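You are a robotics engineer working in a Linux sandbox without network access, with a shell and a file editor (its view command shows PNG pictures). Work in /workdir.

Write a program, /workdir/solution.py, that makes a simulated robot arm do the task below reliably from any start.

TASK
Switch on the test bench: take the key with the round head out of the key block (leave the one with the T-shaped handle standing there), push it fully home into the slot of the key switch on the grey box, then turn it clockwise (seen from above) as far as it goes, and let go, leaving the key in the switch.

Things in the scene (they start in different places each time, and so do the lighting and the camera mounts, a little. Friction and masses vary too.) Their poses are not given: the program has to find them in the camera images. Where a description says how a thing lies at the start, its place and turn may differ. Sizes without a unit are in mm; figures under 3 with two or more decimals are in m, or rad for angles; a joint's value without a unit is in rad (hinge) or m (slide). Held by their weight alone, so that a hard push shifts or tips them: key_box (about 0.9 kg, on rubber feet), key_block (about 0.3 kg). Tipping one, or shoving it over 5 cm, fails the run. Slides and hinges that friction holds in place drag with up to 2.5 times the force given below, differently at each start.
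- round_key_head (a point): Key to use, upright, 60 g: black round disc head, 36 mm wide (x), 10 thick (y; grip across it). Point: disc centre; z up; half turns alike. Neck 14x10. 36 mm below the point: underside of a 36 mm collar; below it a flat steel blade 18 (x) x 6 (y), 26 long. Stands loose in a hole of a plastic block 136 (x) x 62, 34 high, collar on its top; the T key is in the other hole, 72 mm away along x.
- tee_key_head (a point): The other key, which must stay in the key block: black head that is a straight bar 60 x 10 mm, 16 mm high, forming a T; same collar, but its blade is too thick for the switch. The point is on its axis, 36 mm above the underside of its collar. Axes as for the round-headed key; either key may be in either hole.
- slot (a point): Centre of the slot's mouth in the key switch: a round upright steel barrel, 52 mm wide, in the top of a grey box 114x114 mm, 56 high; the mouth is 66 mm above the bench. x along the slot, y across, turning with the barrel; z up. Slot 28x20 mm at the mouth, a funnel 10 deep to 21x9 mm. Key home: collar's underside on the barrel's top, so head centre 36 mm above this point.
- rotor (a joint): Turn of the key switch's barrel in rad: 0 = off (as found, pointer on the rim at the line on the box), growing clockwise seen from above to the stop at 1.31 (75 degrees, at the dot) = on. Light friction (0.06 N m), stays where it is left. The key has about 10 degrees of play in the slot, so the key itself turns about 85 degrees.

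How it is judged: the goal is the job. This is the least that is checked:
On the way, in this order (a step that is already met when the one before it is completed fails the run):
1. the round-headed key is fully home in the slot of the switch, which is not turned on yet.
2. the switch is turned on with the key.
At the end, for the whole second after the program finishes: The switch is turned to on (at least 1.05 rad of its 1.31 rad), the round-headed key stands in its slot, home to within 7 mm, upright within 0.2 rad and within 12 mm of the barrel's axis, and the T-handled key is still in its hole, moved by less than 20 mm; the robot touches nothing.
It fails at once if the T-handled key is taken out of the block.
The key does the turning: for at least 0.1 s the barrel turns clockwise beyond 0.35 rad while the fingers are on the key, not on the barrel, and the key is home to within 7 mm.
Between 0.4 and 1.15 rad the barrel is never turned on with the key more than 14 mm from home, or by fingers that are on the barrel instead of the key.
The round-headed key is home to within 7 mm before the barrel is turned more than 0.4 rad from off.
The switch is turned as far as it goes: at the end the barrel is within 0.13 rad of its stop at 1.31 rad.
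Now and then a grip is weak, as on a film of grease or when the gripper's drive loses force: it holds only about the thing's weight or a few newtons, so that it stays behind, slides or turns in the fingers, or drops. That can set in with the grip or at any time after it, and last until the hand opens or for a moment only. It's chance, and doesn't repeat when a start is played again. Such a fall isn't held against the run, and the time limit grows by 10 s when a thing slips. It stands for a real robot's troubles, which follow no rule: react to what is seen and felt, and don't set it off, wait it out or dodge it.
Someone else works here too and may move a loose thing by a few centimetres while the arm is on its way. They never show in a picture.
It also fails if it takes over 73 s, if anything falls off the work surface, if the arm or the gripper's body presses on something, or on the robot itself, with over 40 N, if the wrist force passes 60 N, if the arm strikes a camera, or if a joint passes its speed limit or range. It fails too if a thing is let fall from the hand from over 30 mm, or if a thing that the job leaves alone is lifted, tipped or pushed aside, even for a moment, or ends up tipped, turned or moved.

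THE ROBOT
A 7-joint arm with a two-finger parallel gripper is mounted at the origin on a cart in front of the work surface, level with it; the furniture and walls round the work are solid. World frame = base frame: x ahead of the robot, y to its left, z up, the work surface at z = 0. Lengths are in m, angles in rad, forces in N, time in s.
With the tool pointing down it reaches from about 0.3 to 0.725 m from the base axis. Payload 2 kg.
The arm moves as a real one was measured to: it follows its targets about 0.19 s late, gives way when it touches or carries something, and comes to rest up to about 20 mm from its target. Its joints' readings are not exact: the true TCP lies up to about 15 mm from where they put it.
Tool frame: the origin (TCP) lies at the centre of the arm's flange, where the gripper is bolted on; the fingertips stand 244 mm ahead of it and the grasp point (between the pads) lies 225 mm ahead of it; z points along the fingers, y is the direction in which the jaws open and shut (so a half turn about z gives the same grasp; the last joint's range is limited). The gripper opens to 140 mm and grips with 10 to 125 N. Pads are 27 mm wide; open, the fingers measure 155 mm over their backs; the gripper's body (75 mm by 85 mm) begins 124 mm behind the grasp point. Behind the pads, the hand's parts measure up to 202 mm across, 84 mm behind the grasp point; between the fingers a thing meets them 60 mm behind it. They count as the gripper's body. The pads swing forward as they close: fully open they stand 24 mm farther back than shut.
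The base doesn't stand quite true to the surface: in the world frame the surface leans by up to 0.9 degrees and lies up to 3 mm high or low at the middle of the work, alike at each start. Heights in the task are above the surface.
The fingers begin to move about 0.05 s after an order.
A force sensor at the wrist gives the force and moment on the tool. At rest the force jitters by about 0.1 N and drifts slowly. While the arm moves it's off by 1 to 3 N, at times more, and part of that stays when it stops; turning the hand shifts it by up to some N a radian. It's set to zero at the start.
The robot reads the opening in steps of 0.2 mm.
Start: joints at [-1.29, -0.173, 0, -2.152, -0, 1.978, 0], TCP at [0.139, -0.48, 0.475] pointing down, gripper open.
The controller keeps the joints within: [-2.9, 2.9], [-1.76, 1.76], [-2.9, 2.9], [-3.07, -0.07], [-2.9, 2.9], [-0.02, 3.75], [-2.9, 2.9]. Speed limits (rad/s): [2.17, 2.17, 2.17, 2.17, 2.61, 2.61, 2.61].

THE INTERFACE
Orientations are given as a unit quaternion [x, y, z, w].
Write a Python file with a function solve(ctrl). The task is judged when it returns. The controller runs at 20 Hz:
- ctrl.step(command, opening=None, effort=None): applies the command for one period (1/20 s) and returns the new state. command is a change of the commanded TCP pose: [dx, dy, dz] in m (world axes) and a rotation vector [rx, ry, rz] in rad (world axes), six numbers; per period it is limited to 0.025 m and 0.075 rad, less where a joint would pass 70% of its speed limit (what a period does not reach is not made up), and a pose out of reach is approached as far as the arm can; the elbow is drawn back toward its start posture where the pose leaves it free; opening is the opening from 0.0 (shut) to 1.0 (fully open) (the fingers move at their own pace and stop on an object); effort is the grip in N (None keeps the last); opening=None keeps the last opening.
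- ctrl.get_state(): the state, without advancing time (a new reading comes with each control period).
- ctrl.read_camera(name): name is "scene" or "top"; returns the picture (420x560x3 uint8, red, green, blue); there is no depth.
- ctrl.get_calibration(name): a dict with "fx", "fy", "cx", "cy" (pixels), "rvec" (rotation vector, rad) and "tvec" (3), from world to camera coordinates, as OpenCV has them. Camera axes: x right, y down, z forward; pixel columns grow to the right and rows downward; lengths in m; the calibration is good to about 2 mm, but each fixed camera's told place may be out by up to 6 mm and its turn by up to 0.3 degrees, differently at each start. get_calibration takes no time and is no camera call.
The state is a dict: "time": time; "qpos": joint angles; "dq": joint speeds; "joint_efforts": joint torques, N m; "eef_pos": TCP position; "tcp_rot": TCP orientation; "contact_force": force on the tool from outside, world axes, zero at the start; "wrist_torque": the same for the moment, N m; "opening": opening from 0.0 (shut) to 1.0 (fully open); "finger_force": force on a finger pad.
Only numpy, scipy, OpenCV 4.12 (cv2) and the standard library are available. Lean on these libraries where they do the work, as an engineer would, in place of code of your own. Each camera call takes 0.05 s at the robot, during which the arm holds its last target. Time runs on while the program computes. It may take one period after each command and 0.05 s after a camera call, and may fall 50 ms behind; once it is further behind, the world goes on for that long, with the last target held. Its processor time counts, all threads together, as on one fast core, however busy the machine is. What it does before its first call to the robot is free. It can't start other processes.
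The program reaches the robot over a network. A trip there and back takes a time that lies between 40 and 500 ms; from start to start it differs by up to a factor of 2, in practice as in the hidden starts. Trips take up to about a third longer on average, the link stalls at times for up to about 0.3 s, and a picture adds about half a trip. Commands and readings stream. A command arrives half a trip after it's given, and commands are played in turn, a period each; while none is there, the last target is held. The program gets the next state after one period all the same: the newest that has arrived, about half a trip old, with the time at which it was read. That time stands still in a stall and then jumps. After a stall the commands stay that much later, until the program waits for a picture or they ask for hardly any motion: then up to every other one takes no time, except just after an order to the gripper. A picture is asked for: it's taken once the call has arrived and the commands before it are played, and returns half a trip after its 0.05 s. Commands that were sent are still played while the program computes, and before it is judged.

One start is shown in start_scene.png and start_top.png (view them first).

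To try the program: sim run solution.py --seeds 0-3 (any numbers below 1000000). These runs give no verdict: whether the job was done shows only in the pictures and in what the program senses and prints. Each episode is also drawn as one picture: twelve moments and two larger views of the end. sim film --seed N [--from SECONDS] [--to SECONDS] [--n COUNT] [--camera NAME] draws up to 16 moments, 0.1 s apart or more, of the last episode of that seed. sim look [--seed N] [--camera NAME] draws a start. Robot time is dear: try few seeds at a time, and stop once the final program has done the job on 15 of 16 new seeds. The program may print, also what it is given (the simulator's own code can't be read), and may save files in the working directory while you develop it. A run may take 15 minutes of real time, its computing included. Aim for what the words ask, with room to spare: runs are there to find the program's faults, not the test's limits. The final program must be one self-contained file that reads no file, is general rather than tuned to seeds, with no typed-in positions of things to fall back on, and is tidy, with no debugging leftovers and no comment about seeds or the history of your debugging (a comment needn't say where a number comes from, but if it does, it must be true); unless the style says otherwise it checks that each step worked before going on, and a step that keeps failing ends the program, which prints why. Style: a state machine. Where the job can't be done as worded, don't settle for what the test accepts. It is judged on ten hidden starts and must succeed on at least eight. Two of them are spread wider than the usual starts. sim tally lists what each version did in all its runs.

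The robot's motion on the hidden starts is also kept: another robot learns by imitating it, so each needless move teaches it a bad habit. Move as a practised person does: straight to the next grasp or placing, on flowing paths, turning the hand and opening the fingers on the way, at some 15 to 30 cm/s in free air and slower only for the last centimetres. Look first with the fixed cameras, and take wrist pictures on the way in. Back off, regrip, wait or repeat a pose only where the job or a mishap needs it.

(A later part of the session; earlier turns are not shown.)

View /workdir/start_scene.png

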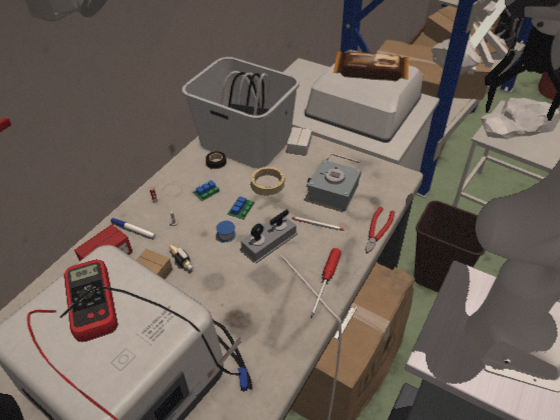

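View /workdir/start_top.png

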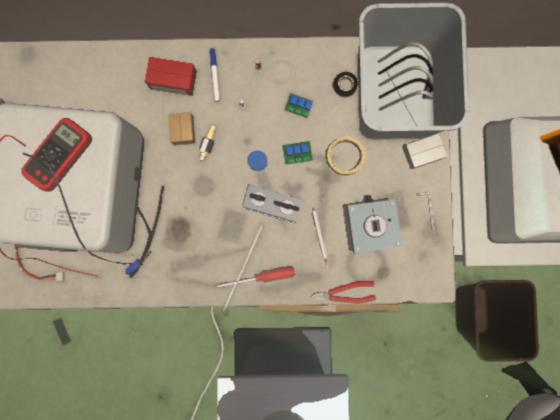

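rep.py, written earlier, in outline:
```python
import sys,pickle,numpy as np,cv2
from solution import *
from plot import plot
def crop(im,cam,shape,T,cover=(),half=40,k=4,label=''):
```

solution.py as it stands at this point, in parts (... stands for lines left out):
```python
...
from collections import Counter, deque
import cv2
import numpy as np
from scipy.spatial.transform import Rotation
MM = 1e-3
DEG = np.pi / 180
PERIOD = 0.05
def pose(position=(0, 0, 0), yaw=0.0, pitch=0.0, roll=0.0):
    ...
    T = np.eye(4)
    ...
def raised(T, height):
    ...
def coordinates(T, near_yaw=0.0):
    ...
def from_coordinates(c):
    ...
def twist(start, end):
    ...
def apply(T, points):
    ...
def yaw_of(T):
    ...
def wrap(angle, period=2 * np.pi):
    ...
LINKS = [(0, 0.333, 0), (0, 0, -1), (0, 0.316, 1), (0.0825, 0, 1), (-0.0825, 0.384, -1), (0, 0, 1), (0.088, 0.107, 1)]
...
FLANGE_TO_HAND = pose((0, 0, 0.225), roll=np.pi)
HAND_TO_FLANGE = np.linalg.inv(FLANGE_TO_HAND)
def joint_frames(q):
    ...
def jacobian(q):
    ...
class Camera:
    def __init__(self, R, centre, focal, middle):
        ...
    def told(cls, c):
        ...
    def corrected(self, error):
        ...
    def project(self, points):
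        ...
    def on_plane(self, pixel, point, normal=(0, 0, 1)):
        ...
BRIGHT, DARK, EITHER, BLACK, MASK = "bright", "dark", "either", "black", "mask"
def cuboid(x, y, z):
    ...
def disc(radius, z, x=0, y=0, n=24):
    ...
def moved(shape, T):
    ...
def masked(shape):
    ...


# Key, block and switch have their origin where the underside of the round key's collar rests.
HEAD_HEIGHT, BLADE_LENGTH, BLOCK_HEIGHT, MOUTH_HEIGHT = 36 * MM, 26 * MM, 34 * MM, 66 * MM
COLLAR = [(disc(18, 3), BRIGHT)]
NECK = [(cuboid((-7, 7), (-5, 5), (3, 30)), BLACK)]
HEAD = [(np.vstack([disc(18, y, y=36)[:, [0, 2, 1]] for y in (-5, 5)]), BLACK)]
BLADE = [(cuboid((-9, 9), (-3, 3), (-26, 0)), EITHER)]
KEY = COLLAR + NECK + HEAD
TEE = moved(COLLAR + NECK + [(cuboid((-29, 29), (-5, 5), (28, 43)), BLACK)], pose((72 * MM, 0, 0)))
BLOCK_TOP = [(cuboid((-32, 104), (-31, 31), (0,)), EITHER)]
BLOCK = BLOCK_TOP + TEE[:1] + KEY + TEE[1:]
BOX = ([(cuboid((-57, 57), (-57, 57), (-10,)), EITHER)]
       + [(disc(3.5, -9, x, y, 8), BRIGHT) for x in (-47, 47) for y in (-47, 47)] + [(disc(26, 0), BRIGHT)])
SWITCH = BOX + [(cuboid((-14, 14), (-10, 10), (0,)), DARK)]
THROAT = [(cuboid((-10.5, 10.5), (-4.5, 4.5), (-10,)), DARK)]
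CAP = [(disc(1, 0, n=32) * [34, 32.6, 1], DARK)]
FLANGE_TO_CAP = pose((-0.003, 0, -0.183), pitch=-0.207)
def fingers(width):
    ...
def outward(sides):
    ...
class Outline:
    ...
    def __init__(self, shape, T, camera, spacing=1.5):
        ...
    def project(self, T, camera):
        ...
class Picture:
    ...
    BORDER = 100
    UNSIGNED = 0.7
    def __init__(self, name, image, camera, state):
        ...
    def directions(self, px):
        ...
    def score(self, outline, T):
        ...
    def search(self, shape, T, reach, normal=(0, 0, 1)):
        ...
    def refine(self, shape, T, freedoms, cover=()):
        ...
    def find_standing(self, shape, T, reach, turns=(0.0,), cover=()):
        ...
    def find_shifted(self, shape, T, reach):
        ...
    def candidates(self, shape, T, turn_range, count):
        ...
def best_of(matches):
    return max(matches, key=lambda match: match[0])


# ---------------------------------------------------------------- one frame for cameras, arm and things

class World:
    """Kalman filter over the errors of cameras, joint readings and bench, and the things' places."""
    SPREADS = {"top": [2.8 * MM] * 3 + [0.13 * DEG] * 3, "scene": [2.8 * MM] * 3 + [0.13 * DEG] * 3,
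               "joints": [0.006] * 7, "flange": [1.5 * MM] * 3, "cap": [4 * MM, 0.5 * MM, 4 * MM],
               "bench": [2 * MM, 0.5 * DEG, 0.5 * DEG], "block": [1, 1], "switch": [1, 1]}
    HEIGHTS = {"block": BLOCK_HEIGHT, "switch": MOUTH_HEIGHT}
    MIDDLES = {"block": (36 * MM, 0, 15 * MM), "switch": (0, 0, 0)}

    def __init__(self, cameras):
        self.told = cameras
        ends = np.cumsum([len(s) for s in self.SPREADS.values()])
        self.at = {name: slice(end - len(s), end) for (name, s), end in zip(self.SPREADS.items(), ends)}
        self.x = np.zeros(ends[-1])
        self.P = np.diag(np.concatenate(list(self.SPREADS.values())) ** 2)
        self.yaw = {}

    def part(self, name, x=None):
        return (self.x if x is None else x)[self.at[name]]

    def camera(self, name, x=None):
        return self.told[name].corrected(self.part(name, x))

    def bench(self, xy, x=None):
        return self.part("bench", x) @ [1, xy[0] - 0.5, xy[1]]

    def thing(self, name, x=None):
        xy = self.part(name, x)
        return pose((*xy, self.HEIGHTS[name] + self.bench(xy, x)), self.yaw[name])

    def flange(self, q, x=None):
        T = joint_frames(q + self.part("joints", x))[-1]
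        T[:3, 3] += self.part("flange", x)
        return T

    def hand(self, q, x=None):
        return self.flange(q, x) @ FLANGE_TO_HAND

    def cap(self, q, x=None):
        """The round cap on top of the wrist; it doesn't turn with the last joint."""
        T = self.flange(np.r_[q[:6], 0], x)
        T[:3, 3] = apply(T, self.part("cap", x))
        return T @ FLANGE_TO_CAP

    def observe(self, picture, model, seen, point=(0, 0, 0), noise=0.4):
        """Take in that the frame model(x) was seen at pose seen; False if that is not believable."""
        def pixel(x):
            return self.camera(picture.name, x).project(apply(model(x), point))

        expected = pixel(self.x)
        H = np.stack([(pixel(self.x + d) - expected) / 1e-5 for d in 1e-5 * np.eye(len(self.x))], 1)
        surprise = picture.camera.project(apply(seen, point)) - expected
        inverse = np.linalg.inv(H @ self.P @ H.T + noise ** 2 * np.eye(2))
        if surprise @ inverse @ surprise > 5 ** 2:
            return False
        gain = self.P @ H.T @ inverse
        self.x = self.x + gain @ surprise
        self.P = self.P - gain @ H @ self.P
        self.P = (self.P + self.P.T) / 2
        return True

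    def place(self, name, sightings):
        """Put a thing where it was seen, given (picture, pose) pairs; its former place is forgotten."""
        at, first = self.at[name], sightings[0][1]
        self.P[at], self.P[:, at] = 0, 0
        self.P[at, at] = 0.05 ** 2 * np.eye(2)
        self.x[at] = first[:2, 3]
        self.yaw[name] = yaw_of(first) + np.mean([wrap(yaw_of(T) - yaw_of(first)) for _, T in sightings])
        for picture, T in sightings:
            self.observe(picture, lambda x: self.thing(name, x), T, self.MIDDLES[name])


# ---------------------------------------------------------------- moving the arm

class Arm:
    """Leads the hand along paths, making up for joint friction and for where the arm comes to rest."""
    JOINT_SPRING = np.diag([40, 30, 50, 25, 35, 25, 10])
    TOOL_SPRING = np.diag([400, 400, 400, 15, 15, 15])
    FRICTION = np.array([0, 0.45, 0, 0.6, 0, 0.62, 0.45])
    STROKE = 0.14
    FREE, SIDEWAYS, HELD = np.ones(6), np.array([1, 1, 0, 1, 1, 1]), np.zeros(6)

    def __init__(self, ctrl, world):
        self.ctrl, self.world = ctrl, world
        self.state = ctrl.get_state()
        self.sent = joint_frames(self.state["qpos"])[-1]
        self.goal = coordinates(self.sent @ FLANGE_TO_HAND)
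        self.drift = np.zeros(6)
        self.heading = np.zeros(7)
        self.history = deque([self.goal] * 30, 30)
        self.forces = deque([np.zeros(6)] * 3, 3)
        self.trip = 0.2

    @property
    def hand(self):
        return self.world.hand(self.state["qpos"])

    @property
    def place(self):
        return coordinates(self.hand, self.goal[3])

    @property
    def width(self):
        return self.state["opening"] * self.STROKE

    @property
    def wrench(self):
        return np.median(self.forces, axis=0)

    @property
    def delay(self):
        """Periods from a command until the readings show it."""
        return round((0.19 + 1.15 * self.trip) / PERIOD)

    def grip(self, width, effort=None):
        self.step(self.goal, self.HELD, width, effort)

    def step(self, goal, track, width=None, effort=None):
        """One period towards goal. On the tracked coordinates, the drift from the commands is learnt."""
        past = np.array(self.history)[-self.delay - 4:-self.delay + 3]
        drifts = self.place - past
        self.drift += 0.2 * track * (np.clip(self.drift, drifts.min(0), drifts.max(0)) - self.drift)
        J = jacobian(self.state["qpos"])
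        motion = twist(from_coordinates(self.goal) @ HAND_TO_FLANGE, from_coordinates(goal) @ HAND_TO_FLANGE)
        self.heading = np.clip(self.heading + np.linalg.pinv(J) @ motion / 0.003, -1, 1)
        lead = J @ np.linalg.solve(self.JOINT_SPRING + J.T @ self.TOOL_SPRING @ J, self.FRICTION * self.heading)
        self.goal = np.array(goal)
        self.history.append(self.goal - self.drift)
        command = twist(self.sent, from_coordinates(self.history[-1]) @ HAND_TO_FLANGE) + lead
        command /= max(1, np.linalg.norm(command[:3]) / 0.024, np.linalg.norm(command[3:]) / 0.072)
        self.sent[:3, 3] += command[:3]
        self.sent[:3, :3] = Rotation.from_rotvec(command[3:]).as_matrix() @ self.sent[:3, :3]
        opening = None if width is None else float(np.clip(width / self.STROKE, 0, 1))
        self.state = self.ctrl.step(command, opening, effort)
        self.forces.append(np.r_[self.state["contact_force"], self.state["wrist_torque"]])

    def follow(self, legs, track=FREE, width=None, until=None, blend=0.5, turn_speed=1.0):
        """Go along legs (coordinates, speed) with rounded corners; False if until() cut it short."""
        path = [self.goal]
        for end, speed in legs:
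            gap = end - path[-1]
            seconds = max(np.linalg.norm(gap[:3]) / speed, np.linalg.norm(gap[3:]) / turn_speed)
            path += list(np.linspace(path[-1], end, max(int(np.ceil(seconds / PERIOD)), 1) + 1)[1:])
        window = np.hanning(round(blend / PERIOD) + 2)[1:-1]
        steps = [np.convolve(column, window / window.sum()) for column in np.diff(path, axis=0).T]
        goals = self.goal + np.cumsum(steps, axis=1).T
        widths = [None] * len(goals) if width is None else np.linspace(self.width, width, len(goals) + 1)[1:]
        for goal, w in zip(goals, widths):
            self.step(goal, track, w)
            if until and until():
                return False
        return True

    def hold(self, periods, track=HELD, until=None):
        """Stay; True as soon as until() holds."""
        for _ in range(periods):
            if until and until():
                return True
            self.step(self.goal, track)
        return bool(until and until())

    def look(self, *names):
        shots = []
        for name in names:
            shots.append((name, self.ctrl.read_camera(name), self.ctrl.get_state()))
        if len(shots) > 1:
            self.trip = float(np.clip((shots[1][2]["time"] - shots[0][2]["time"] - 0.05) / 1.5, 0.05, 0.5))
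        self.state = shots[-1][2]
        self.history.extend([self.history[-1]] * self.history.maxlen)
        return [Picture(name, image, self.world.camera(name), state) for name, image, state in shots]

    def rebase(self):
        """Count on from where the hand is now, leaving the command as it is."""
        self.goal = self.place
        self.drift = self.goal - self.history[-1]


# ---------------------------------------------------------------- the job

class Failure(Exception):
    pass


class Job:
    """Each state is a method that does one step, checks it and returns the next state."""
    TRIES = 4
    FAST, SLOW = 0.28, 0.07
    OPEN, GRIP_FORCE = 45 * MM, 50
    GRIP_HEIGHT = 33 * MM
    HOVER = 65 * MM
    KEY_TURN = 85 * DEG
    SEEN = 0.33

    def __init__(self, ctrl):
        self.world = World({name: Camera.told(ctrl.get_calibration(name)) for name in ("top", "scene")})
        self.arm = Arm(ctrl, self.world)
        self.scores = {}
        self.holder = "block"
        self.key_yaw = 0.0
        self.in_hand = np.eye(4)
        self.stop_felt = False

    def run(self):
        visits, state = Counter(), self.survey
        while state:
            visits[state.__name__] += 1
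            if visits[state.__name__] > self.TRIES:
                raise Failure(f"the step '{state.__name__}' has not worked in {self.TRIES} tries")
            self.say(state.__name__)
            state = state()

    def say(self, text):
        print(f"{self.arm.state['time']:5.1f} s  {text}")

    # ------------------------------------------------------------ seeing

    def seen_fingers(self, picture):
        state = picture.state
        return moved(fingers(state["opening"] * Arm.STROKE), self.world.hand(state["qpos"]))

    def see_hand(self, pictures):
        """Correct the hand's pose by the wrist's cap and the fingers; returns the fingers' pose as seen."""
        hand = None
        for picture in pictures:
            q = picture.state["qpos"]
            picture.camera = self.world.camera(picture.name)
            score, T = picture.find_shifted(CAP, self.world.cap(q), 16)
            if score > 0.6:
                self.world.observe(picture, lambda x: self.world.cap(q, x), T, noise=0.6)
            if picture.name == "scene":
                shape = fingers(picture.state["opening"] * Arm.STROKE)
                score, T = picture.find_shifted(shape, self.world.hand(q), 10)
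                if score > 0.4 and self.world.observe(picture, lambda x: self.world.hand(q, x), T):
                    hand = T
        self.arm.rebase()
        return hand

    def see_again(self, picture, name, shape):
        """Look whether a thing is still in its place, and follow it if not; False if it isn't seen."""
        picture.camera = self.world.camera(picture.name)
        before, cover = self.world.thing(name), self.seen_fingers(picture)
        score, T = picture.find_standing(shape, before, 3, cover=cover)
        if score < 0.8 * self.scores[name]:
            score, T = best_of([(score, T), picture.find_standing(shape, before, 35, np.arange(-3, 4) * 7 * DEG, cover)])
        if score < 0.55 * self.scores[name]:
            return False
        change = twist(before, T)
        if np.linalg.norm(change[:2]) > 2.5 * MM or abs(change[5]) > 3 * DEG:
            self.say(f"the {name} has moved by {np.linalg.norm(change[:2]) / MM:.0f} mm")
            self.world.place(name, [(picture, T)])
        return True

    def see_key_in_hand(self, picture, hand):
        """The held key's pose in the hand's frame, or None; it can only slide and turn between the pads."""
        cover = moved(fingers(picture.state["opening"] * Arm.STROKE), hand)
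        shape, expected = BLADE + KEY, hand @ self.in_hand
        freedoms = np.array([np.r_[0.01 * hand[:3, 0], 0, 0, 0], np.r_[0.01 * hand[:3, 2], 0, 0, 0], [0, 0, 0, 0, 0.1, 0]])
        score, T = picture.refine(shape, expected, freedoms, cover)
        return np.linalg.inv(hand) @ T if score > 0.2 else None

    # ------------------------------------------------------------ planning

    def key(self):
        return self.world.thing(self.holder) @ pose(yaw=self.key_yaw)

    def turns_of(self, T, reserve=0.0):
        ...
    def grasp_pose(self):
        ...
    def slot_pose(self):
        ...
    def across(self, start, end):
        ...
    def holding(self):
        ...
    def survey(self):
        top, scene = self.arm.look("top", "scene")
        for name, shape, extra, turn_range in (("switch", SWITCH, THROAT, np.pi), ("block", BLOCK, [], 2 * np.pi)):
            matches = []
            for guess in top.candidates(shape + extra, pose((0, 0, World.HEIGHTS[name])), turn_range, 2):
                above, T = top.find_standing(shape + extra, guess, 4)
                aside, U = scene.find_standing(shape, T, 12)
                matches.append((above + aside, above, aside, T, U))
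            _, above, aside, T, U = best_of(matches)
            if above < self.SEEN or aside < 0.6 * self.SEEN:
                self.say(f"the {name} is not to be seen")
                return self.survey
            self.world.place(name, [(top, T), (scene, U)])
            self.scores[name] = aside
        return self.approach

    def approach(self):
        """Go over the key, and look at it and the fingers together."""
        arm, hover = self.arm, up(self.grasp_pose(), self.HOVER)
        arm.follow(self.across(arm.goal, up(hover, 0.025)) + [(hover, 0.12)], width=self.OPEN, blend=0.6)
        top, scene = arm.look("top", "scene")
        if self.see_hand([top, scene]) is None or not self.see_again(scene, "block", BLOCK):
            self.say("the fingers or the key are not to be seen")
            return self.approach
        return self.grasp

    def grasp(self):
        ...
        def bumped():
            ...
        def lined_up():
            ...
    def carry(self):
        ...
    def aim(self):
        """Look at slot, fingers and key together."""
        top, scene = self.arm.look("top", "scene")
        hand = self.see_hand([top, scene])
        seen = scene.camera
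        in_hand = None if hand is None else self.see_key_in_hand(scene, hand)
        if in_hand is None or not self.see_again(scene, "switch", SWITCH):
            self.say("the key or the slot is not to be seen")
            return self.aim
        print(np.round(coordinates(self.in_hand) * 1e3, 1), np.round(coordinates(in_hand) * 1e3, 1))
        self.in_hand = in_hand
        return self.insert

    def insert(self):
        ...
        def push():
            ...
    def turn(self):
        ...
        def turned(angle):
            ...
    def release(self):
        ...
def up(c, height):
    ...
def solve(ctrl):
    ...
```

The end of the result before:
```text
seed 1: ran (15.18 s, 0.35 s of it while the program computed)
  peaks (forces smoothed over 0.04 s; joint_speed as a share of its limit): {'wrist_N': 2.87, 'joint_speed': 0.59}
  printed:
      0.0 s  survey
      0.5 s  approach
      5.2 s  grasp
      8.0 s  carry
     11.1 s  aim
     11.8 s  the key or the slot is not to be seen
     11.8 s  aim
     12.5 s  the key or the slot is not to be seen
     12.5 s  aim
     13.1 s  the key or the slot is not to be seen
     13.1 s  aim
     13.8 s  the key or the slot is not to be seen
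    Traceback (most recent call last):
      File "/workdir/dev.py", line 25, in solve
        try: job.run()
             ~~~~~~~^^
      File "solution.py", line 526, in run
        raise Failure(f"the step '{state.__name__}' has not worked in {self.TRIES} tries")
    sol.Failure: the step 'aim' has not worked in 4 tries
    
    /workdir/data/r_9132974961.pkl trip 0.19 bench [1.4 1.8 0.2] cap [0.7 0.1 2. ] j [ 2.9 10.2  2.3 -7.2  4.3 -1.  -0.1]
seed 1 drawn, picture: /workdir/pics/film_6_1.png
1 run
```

```bash
cd /workdir; python3 rep.py data/r_9132974961.pkl
```

View /workdir/pics/a.png

View /workdir/pics/p.png

View /workdir/pics/film_6_1.png

```text
[(0.0, 'survey'), (0.0, 'approach'), (3.7, 'grasp'), (6.5, 'carry'), (9.55, 'aim'), (9.55, 'the key or the slot is not to be seen'), (9.55, 'aim'), (9.55, 'the key or the slot is not to be seen'), (9.55, 'aim'), (9.55, 'the key or the slot is not to be seen'), (9.55, 'aim'), (9.55, 'the key or the slot is not to be seen')]
```

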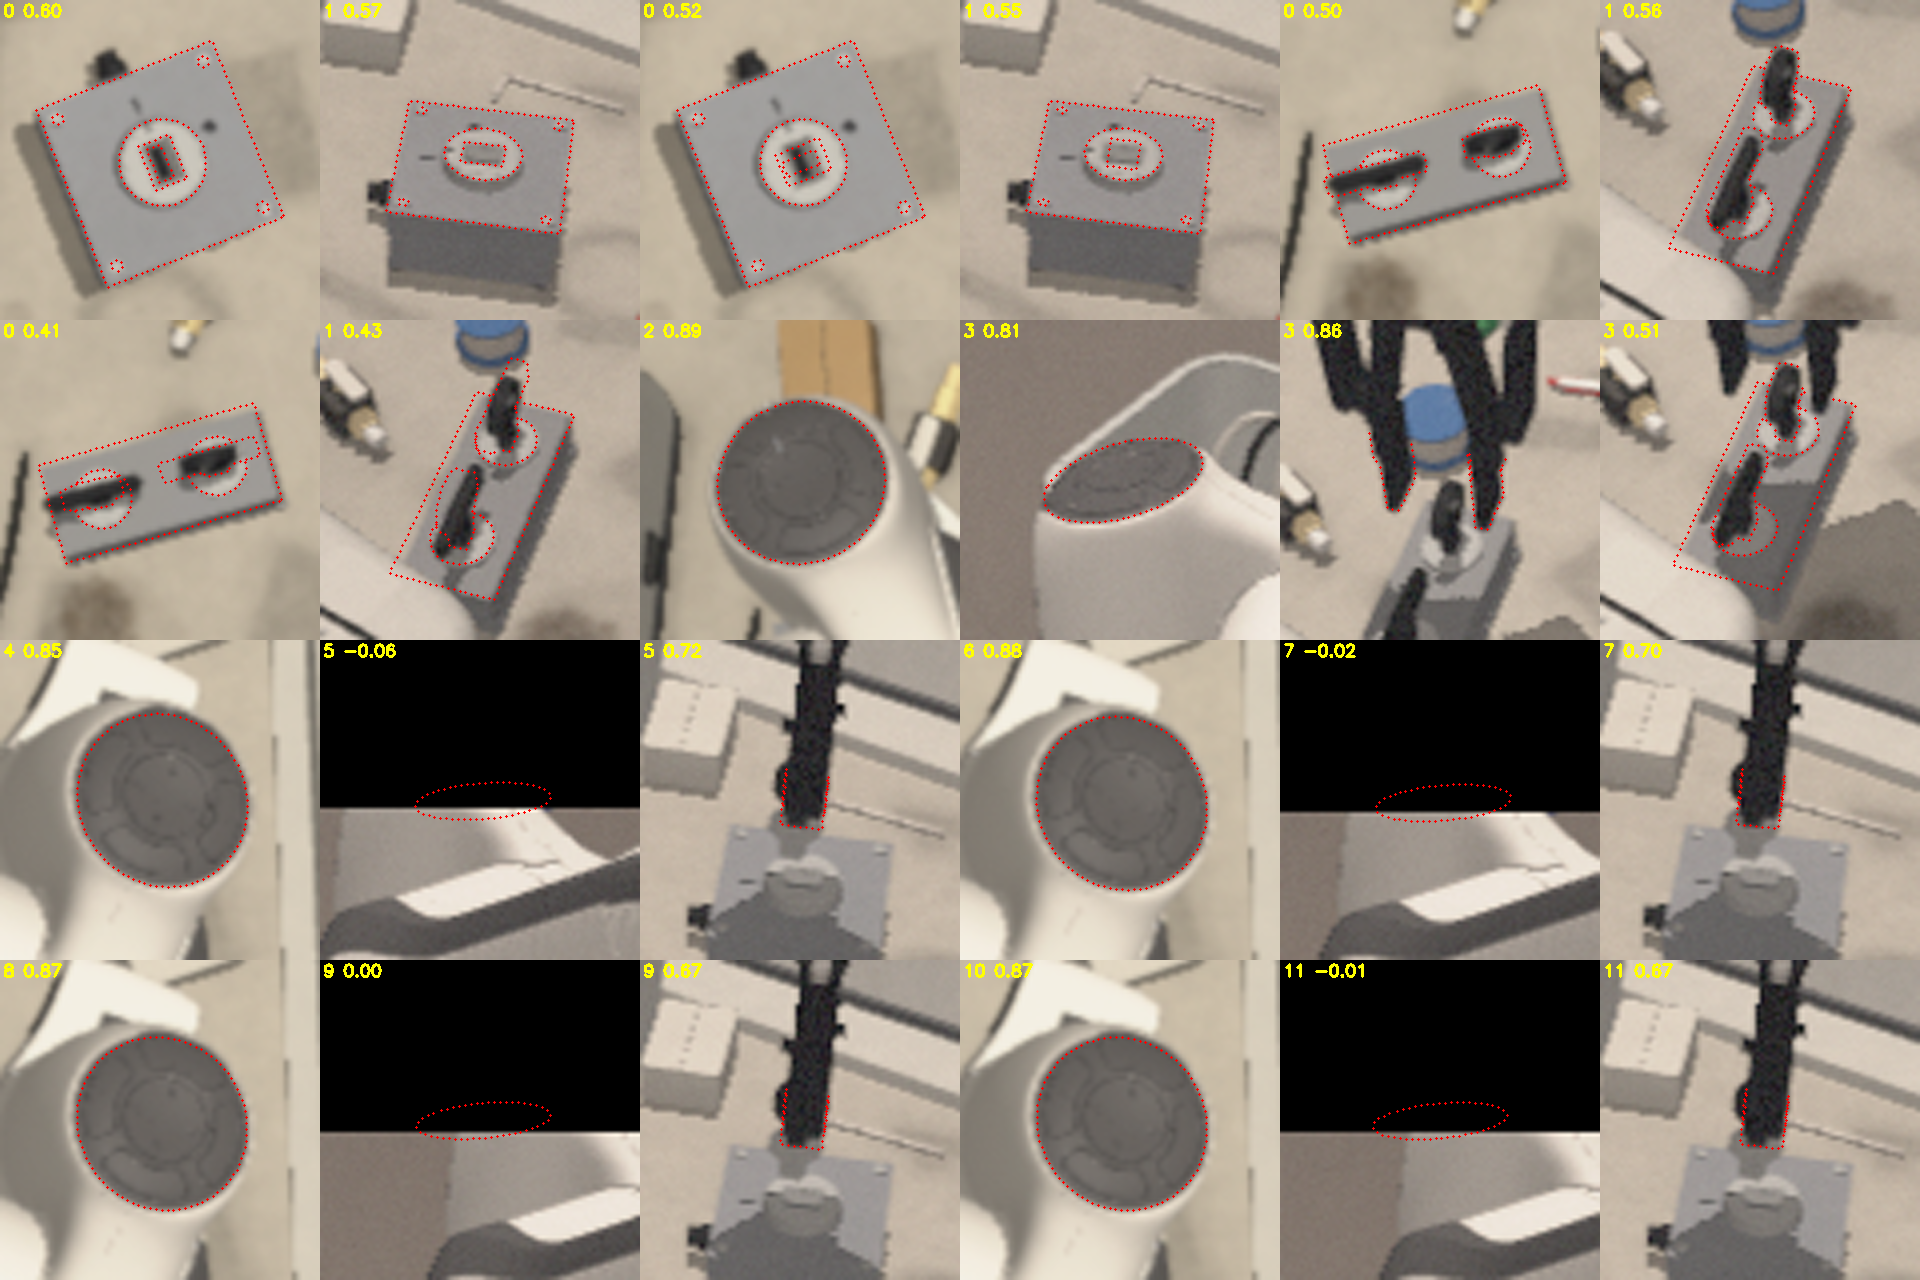

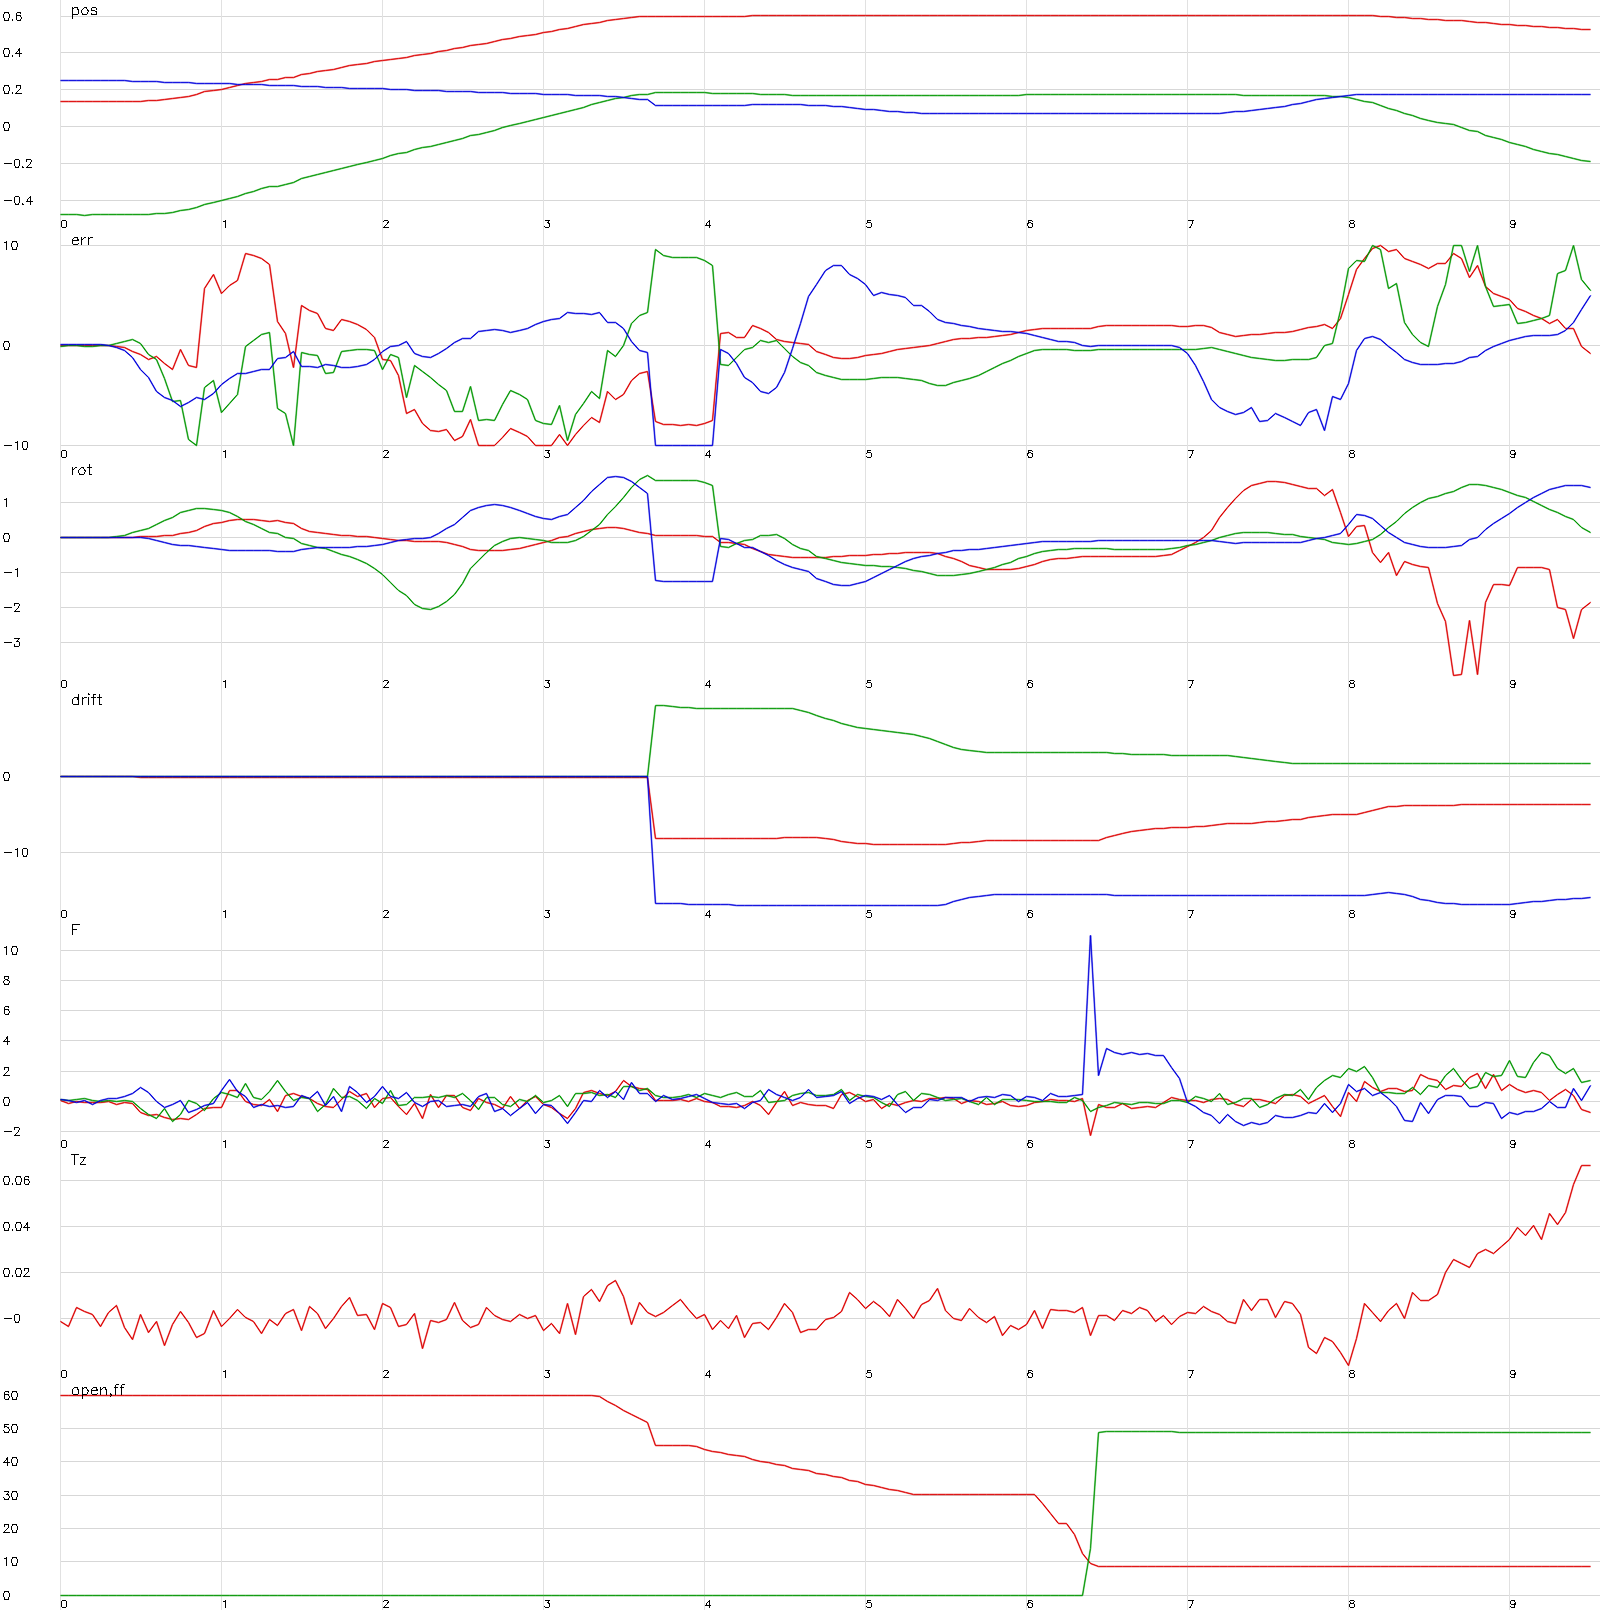

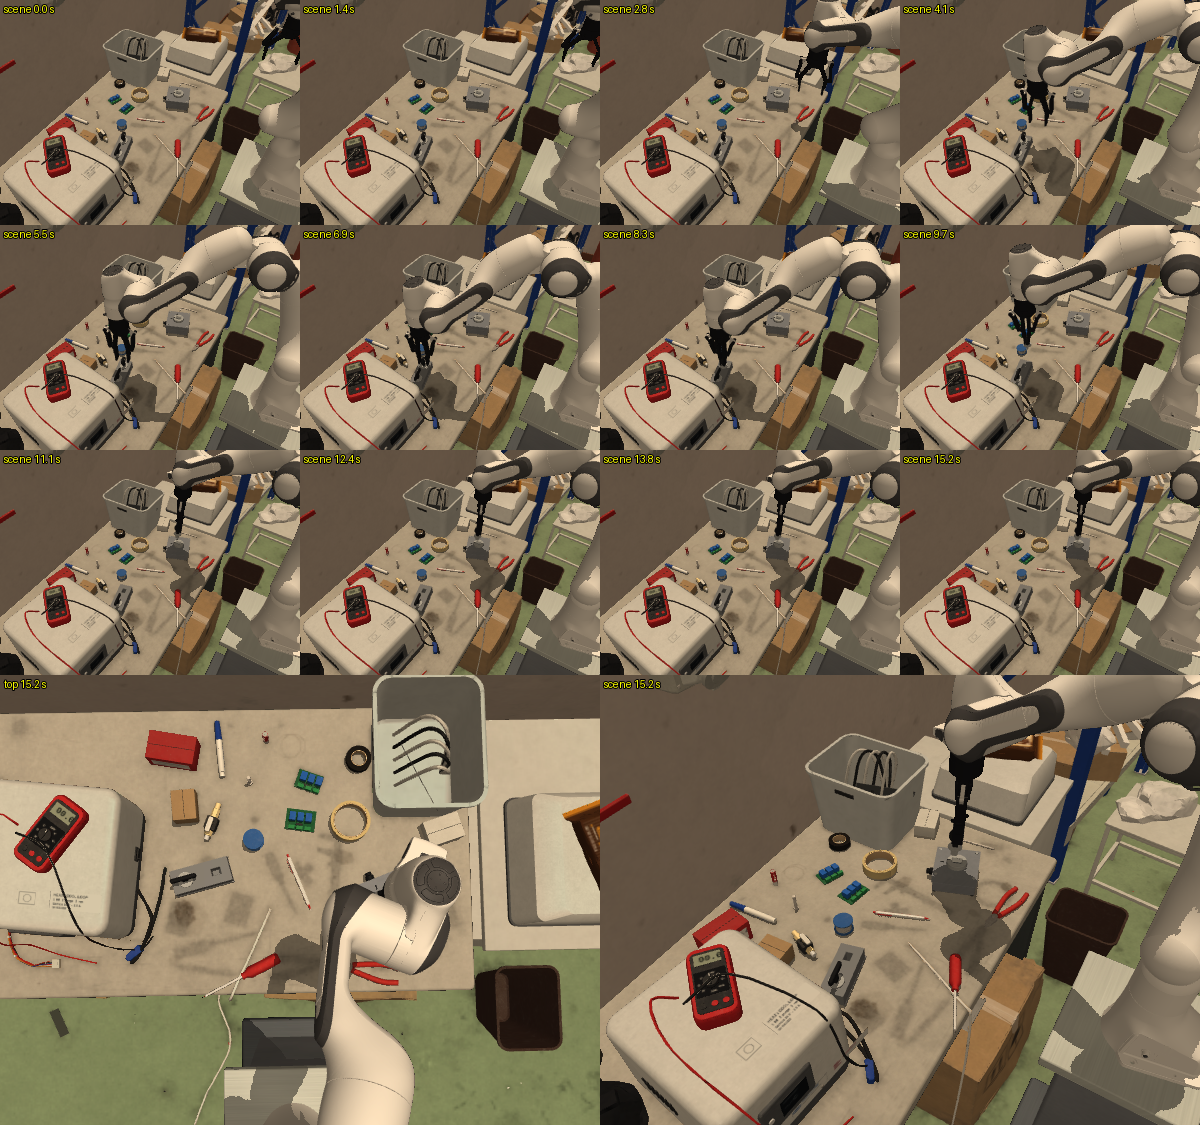

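```bash
cd /workdir; cat > t6.py <<'E'
import sys,pickle
from rep import *
np.set_printoptions(precision=2,suppress=True)
d=pickle.load(open(sys.argv[1],'rb'))
C={n:Camera.told(c) for n,c in d['cal'].items()};W=World(C)
for f in d['fits']:
    p=d['pics'][f['pic']];q=p['state']['qpos'];n=len(f['shape'])
    if n not in(1,5):continue
    T=W.cap(q) if n==1 else W.hand(q);c=C[p['name']]
    v=(jacobian(q)@p['state']['dq'])[:3]
    print(f['pic'],p['name'],'cap' if n==1 else 'fin',round(p['state']['time'],2),round(f['score'],2),Camera(**f['cam']).project(f['T'][:3,3])-c.project(T[:3,3]),'v',v*1e3,q)
p=d['pics'][7];f=[f for f in d['fits'] if f['pic']==7][-1];cam=Camera(**f['cam'])
sheet([crop(p['image'],cam,f['shape'],f['T'],half=30,k=12),crop(p['image'],cam,BLADE+KEY,f['T']@pose((.004,0,-.033)),moved(f['shape'],f['T']),half=30,k=12)],2)
E
python3 t6.py data/r_9132974961.pkl
```

View /workdir/pics/a.png

```text
2 top cap 4.82 0.89 [-2.43  2.17] v [ 4.09 14.76  2.96] [-0.15  0.35  0.46 -1.85 -0.16  2.16  1.69]
3 scene cap 5.17 0.81 [-3.15  7.67] v [ 2.39 -6.6   0.57] [-0.13  0.35  0.45 -1.85 -0.16  2.16  1.69]
3 scene fin 5.17 0.86 [0.4  6.03] v [ 2.39 -6.6   0.57] [-0.13  0.35  0.45 -1.85 -0.16  2.16  1.69]
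4 top cap 11.43 0.85 [-3.93  0.71] v [  4.67  14.82 -20.26] [-0.25  0.09 -0.13 -2.06  0.03  2.16 -0.75]
5 scene cap 11.75 -0.06 [ 7.37 20.32] v [-0.92 -0.65  0.71] [-0.25  0.09 -0.13 -2.07  0.03  2.16 -0.75]
5 scene fin 11.75 0.72 [-2.9   8.62] v [-0.92 -0.65  0.71] [-0.25  0.09 -0.13 -2.07  0.03  2.16 -0.75]
6 top cap 12.15 0.88 [-5.94  0.51] v [-0.43 -1.72 -0.26] [-0.25  0.09 -0.13 -2.07  0.03  2.16 -0.75]
7 scene cap 12.46 -0.02 [-3.44 19.79] v [-0.18  1.65 -0.28] [-0.25  0.09 -0.13 -2.07  0.03  2.16 -0.75]
7 scene fin 12.46 0.7 [-2.87  8.46] v [-0.18  1.65 -0.28] [-0.25  0.09 -0.13 -2.07  0.03  2.16 -0.75]
8 top cap 12.82 0.87 [-5.91  0.59] v [-0.61 -0.97 -1.2 ] [-0.25  0.09 -0.13 -2.07  0.03  2.16 -0.75]
9 scene cap 13.12 0.0 [-20.43  19.21] v [-1.36  1.52 -0.16] [-0.25  0.09 -0.13 -2.07  0.03  2.16 -0.75]
9 scene fin 13.12 0.67 [-2.91  8.54] v [-1.36  1.52 -0.16] [-0.25  0.09 -0.13 -2.07  0.03  2.16 -0.75]
10 top cap 13.46 0.87 [-5.9   0.61] v [ 0.77 -0.77  0.38] [-0.25  0.09 -0.13 -2.07  0.03  2.16 -0.75]
11 scene cap 13.8 -0.01 [-19.33  19.28] v [-0.6   0.55 -0.67] [-0.25  0.09 -0.13 -2.07  0.03  2.16 -0.75]
11 scene fin 13.8 0.67 [-2.9  8.5] v [-0.6   0.55 -0.67] [-0.25  0.09 -0.13 -2.07  0.03  2.16 -0.75]
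```

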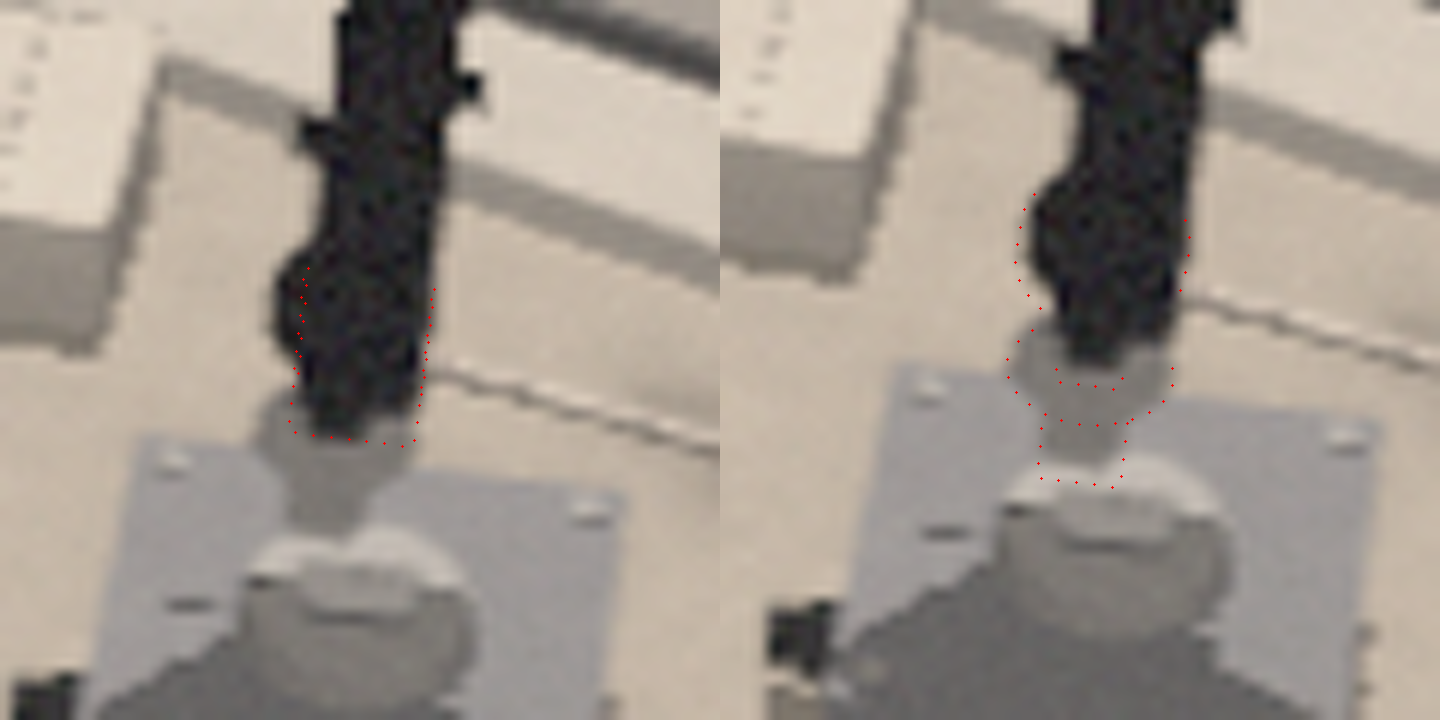

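```bash
cd /workdir; python3 - <<'E'
s=open('solution.py').read()
def rep(a,b):
    global s
    assert s.count(a)==1,a
    s=s.replace(a,b)
def between(a,b,new):
    global s
    i=s.index(a);j=s.index(b,i);s=s[:i]+new+s[j:]
rep('''BLADE = [(cuboid((-9, 9), (-3, 3), (-26, 0)), EITHER)]
KEY = COLLAR + NECK + HEAD
''','''KEY = COLLAR + NECK + HEAD
FREE_KEY = [(cuboid((-9, 9), (-3, 3), (-26, 0)), EITHER), (np.vstack([disc(18, 0), disc(18, 3)]), EITHER)] + NECK + HEAD
''')
between("    def see_hand(","    def see_again",'''    def see_cap(self, picture):
        q = picture.state["qpos"]
        picture.camera = self.world.camera(picture.name)
        score, T = picture.find_shifted(CAP, self.world.cap(q), 16)
        if score > 0.6:
            self.world.observe(picture, lambda x: self.world.cap(q, x), T, noise=0.6)

    def see_hand(self, top, scene):
        """Correct the empty hand's pose by the wrist's cap and the fingers; False if they aren't seen."""
        self.see_cap(top)
        self.see_cap(scene)
        q = scene.state["qpos"]
        score, T = scene.find_shifted(fingers(scene.state["opening"] * Arm.STROKE), self.world.hand(q), 10)
        return score > 0.4 and self.world.observe(scene, lambda x: self.world.hand(q, x), T)

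''')
between("    def see_key_in_hand(","    # ------------------------------------------------------------ planning",'''    def see_held_key(self, picture):
        """The held key's pose in the hand's frame, or None; it can only slide and turn between the pads."""
        picture.camera = self.world.camera(picture.name)
        hand, pads = self.world.hand(picture.state["qpos"]), fingers(picture.state["opening"] * Arm.STROKE)

        def match(x, z, pitch):
            key = pose((x, 0, z), pitch=pitch) @ pose((0, 0, -HEAD_HEIGHT))
            score, T = picture.search(moved(FREE_KEY, key) + pads, hand, 2, hand[:3, 1])
            return score, T, key, x, z

        x, z = best_of(match(x * MM, z * MM, 0) for x in range(-9, 10, 3) for z in range(-29, 16, 4))[3:]
        _, T, key, _, _ = best_of(match(x, z, pitch * DEG) for pitch in range(-48, 49, 8))
        slides = np.hstack([0.004 * hand[:3, [0, 2]].T, np.zeros((2, 3))])
        _, T = picture.refine(moved(FREE_KEY, key) + pads, T, slides)
        score, key = picture.refine(FREE_KEY, T @ key, np.vstack([slides, [0, 0, 0, 0, 0.03, 0]]), moved(pads, T))
        return np.linalg.inv(hand) @ key if score > 0.2 else None

''')
rep('''        if self.see_hand([top, scene]) is None or not self.see_again(scene, "block", BLOCK):
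''','''        seen = self.see_hand(top, scene)
        arm.rebase()
        if not (seen and self.see_again(scene, "block", BLOCK)):
''')
rep('''        hand = self.see_hand([top, scene])
        seen = scene.camera
        in_hand = None if hand is None else self.see_key_in_hand(scene, hand)
''','''        self.see_cap(top)
        self.arm.rebase()
        in_hand = self.see_held_key(scene)
''')
rep("> 2.5 * MM or abs(change[5]) > 3 * DEG","> 5 * MM or abs(change[5]) > 5 * DEG")
rep('''        shots = []
        for name in names:
''','''        self.hold(settle)
        shots = []
        for name in names:
''')
rep("def look(self, *names):","def look(self, *names, settle=6):")
rep('''self.arm.look("top", "scene")
        for name, shape''','''self.arm.look("top", "scene", settle=0)
        for name, shape''')
open('solution.py','w').write(s)
E
sim run dev.py --seeds 0-3
```

```text
seed 0: ran (11.49 s, 0.16 s of it while the program computed)
  peaks (forces smoothed over 0.04 s; joint_speed as a share of its limit): {'wrist_N': 1.91, 'joint_speed': 0.27}
  printed:
      0.0 s  survey
      0.7 s  approach
      5.6 s  grasp
      8.7 s  carry
    Traceback (most recent call last):
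      File "/workdir/dev.py", line 25, in solve
        try: job.run()
             ~~~~~~~^^
      File "solution.py", line 529, in run
        state = state()
      File "solution.py", line 696, in carry
        raise Failure("lost")
    sol.Failure: lost
    
    /workdir/data/r_9331325312.pkl trip 0.25 bench [ 0.9 -1.  -0.5] cap [ 1.7  0.1 -0.4] j [ 1.3 10.4  0.9 -7.2  5.7 -3.2 -0. ]
seed 1: ran (16.86 s, 0.89 s of it while the program computed)
  peaks (forces smoothed over 0.04 s; joint_speed as a share of its limit): {'wrist_N': 2.7, 'joint_speed': 0.59}
  printed:
      0.0 s  survey
      0.5 s  approach
      5.3 s  grasp
      7.8 s  carry
     10.9 s  aim
     11.9 s  the key or the slot is not to be seen
     11.9 s  aim
     13.0 s  the key or the slot is not to be seen
     13.0 s  aim
     14.2 s  the key or the slot is not to be seen
     14.2 s  aim
     15.3 s  the key or the slot is not to be seen
    Traceback (most recent call last):
      File "/workdir/dev.py", line 25, in solve
        try: job.run()
             ~~~~~~~^^
      File "solution.py", line 527, in run
        raise Failure(f"the step '{state.__name__}' has not worked in {self.TRIES} tries")
    sol.Failure: the step 'aim' has not worked in 4 tries
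    
    /workdir/data/r_9314842504.pkl trip 0.18 bench [1.2 1.5 0.2] cap [0.5 0.1 1.6] j [ 2.1 10.1  2.  -7.6  4.3 -1.8 -0. ]
seed 2: ran (14.93 s, 0.28 s of it while the program computed)
  peaks (forces smoothed over 0.04 s; joint_speed as a share of its limit): {'wrist_N': 17.2, 'joint_speed': 0.61}; upsets: ['key_box was moved 19 mm at 9.6 s']
  printed:
      0.0 s  survey
      0.5 s  approach
      5.1 s  grasp
      7.5 s  carry
     10.1 s  aim
     11.0 s  the switch has moved by 19 mm
    [  0.    0.  -34.9   0.    0.    0. ] [  2.9  -0.  -27.1   0.1  -6.8  -0. ]
     11.0 s  insert
    insert [ 2.6 -3.8 11.1 -2.6 -6.7  0.4] [-1.94620716 -1.20517882  8.80040866 -0.50137237  0.77044756 -0.02964034]
    Traceback (most recent call last):
      File "/workdir/dev.py", line 25, in solve
        try: job.run()
             ~~~~~~~^^
      File "solution.py", line 529, in run
        state = state()
      File "solution.py", line 727, in insert
        raise Failure("not home")
    sol.Failure: not home
    
    /workdir/data/r_9305518737.pkl trip 0.13 bench [0.9 0.9 0.5] cap [2.3 0.1 1.2] j [ 2.4 11.3  1.9 -5.7  6.7  0.2 -0. ]
seed 3: ran (17.5 s, 0.77 s of it while the program computed)
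  peaks (forces smoothed over 0.04 s; joint_speed as a share of its limit): {'wrist_N': 4.26, 'joint_speed': 0.6}; upsets: ['key_box was moved 25 mm at 2.5 s']
  printed:
      0.0 s  survey
      0.6 s  approach
      5.3 s  grasp
      7.7 s  carry
     11.1 s  aim
     12.2 s  the key or the slot is not to be seen
     12.2 s  aim
     13.4 s  the key or the slot is not to be seen
     13.4 s  aim
     14.6 s  the key or the slot is not to be seen
     14.6 s  aim
     15.9 s  the key or the slot is not to be seen
    Traceback (most recent call last):
      File "/workdir/dev.py", line 25, in solve
        try: job.run()
             ~~~~~~~^^
      File "solution.py", line 527, in run
        raise Failure(f"the step '{state.__name__}' has not worked in {self.TRIES} tries")
    sol.Failure: the step 'aim' has not worked in 4 tries
    
    /workdir/data/r_9320915823.pkl trip 0.19 bench [ 1.5  0.2 -4.6] cap [3.  0.1 1.9] j [ 1.9 10.6  2.2 -5.6  3.5 -1.7 -0. ]
seed 0 drawn, picture: /workdir/pics/film_10_0.png
seed 1 drawn, picture: /workdir/pics/film_10_1.png
seed 2 drawn, picture: /workdir/pics/film_10_2.png
seed 3 drawn, picture: /workdir/pics/film_10_3.png
4 run
```

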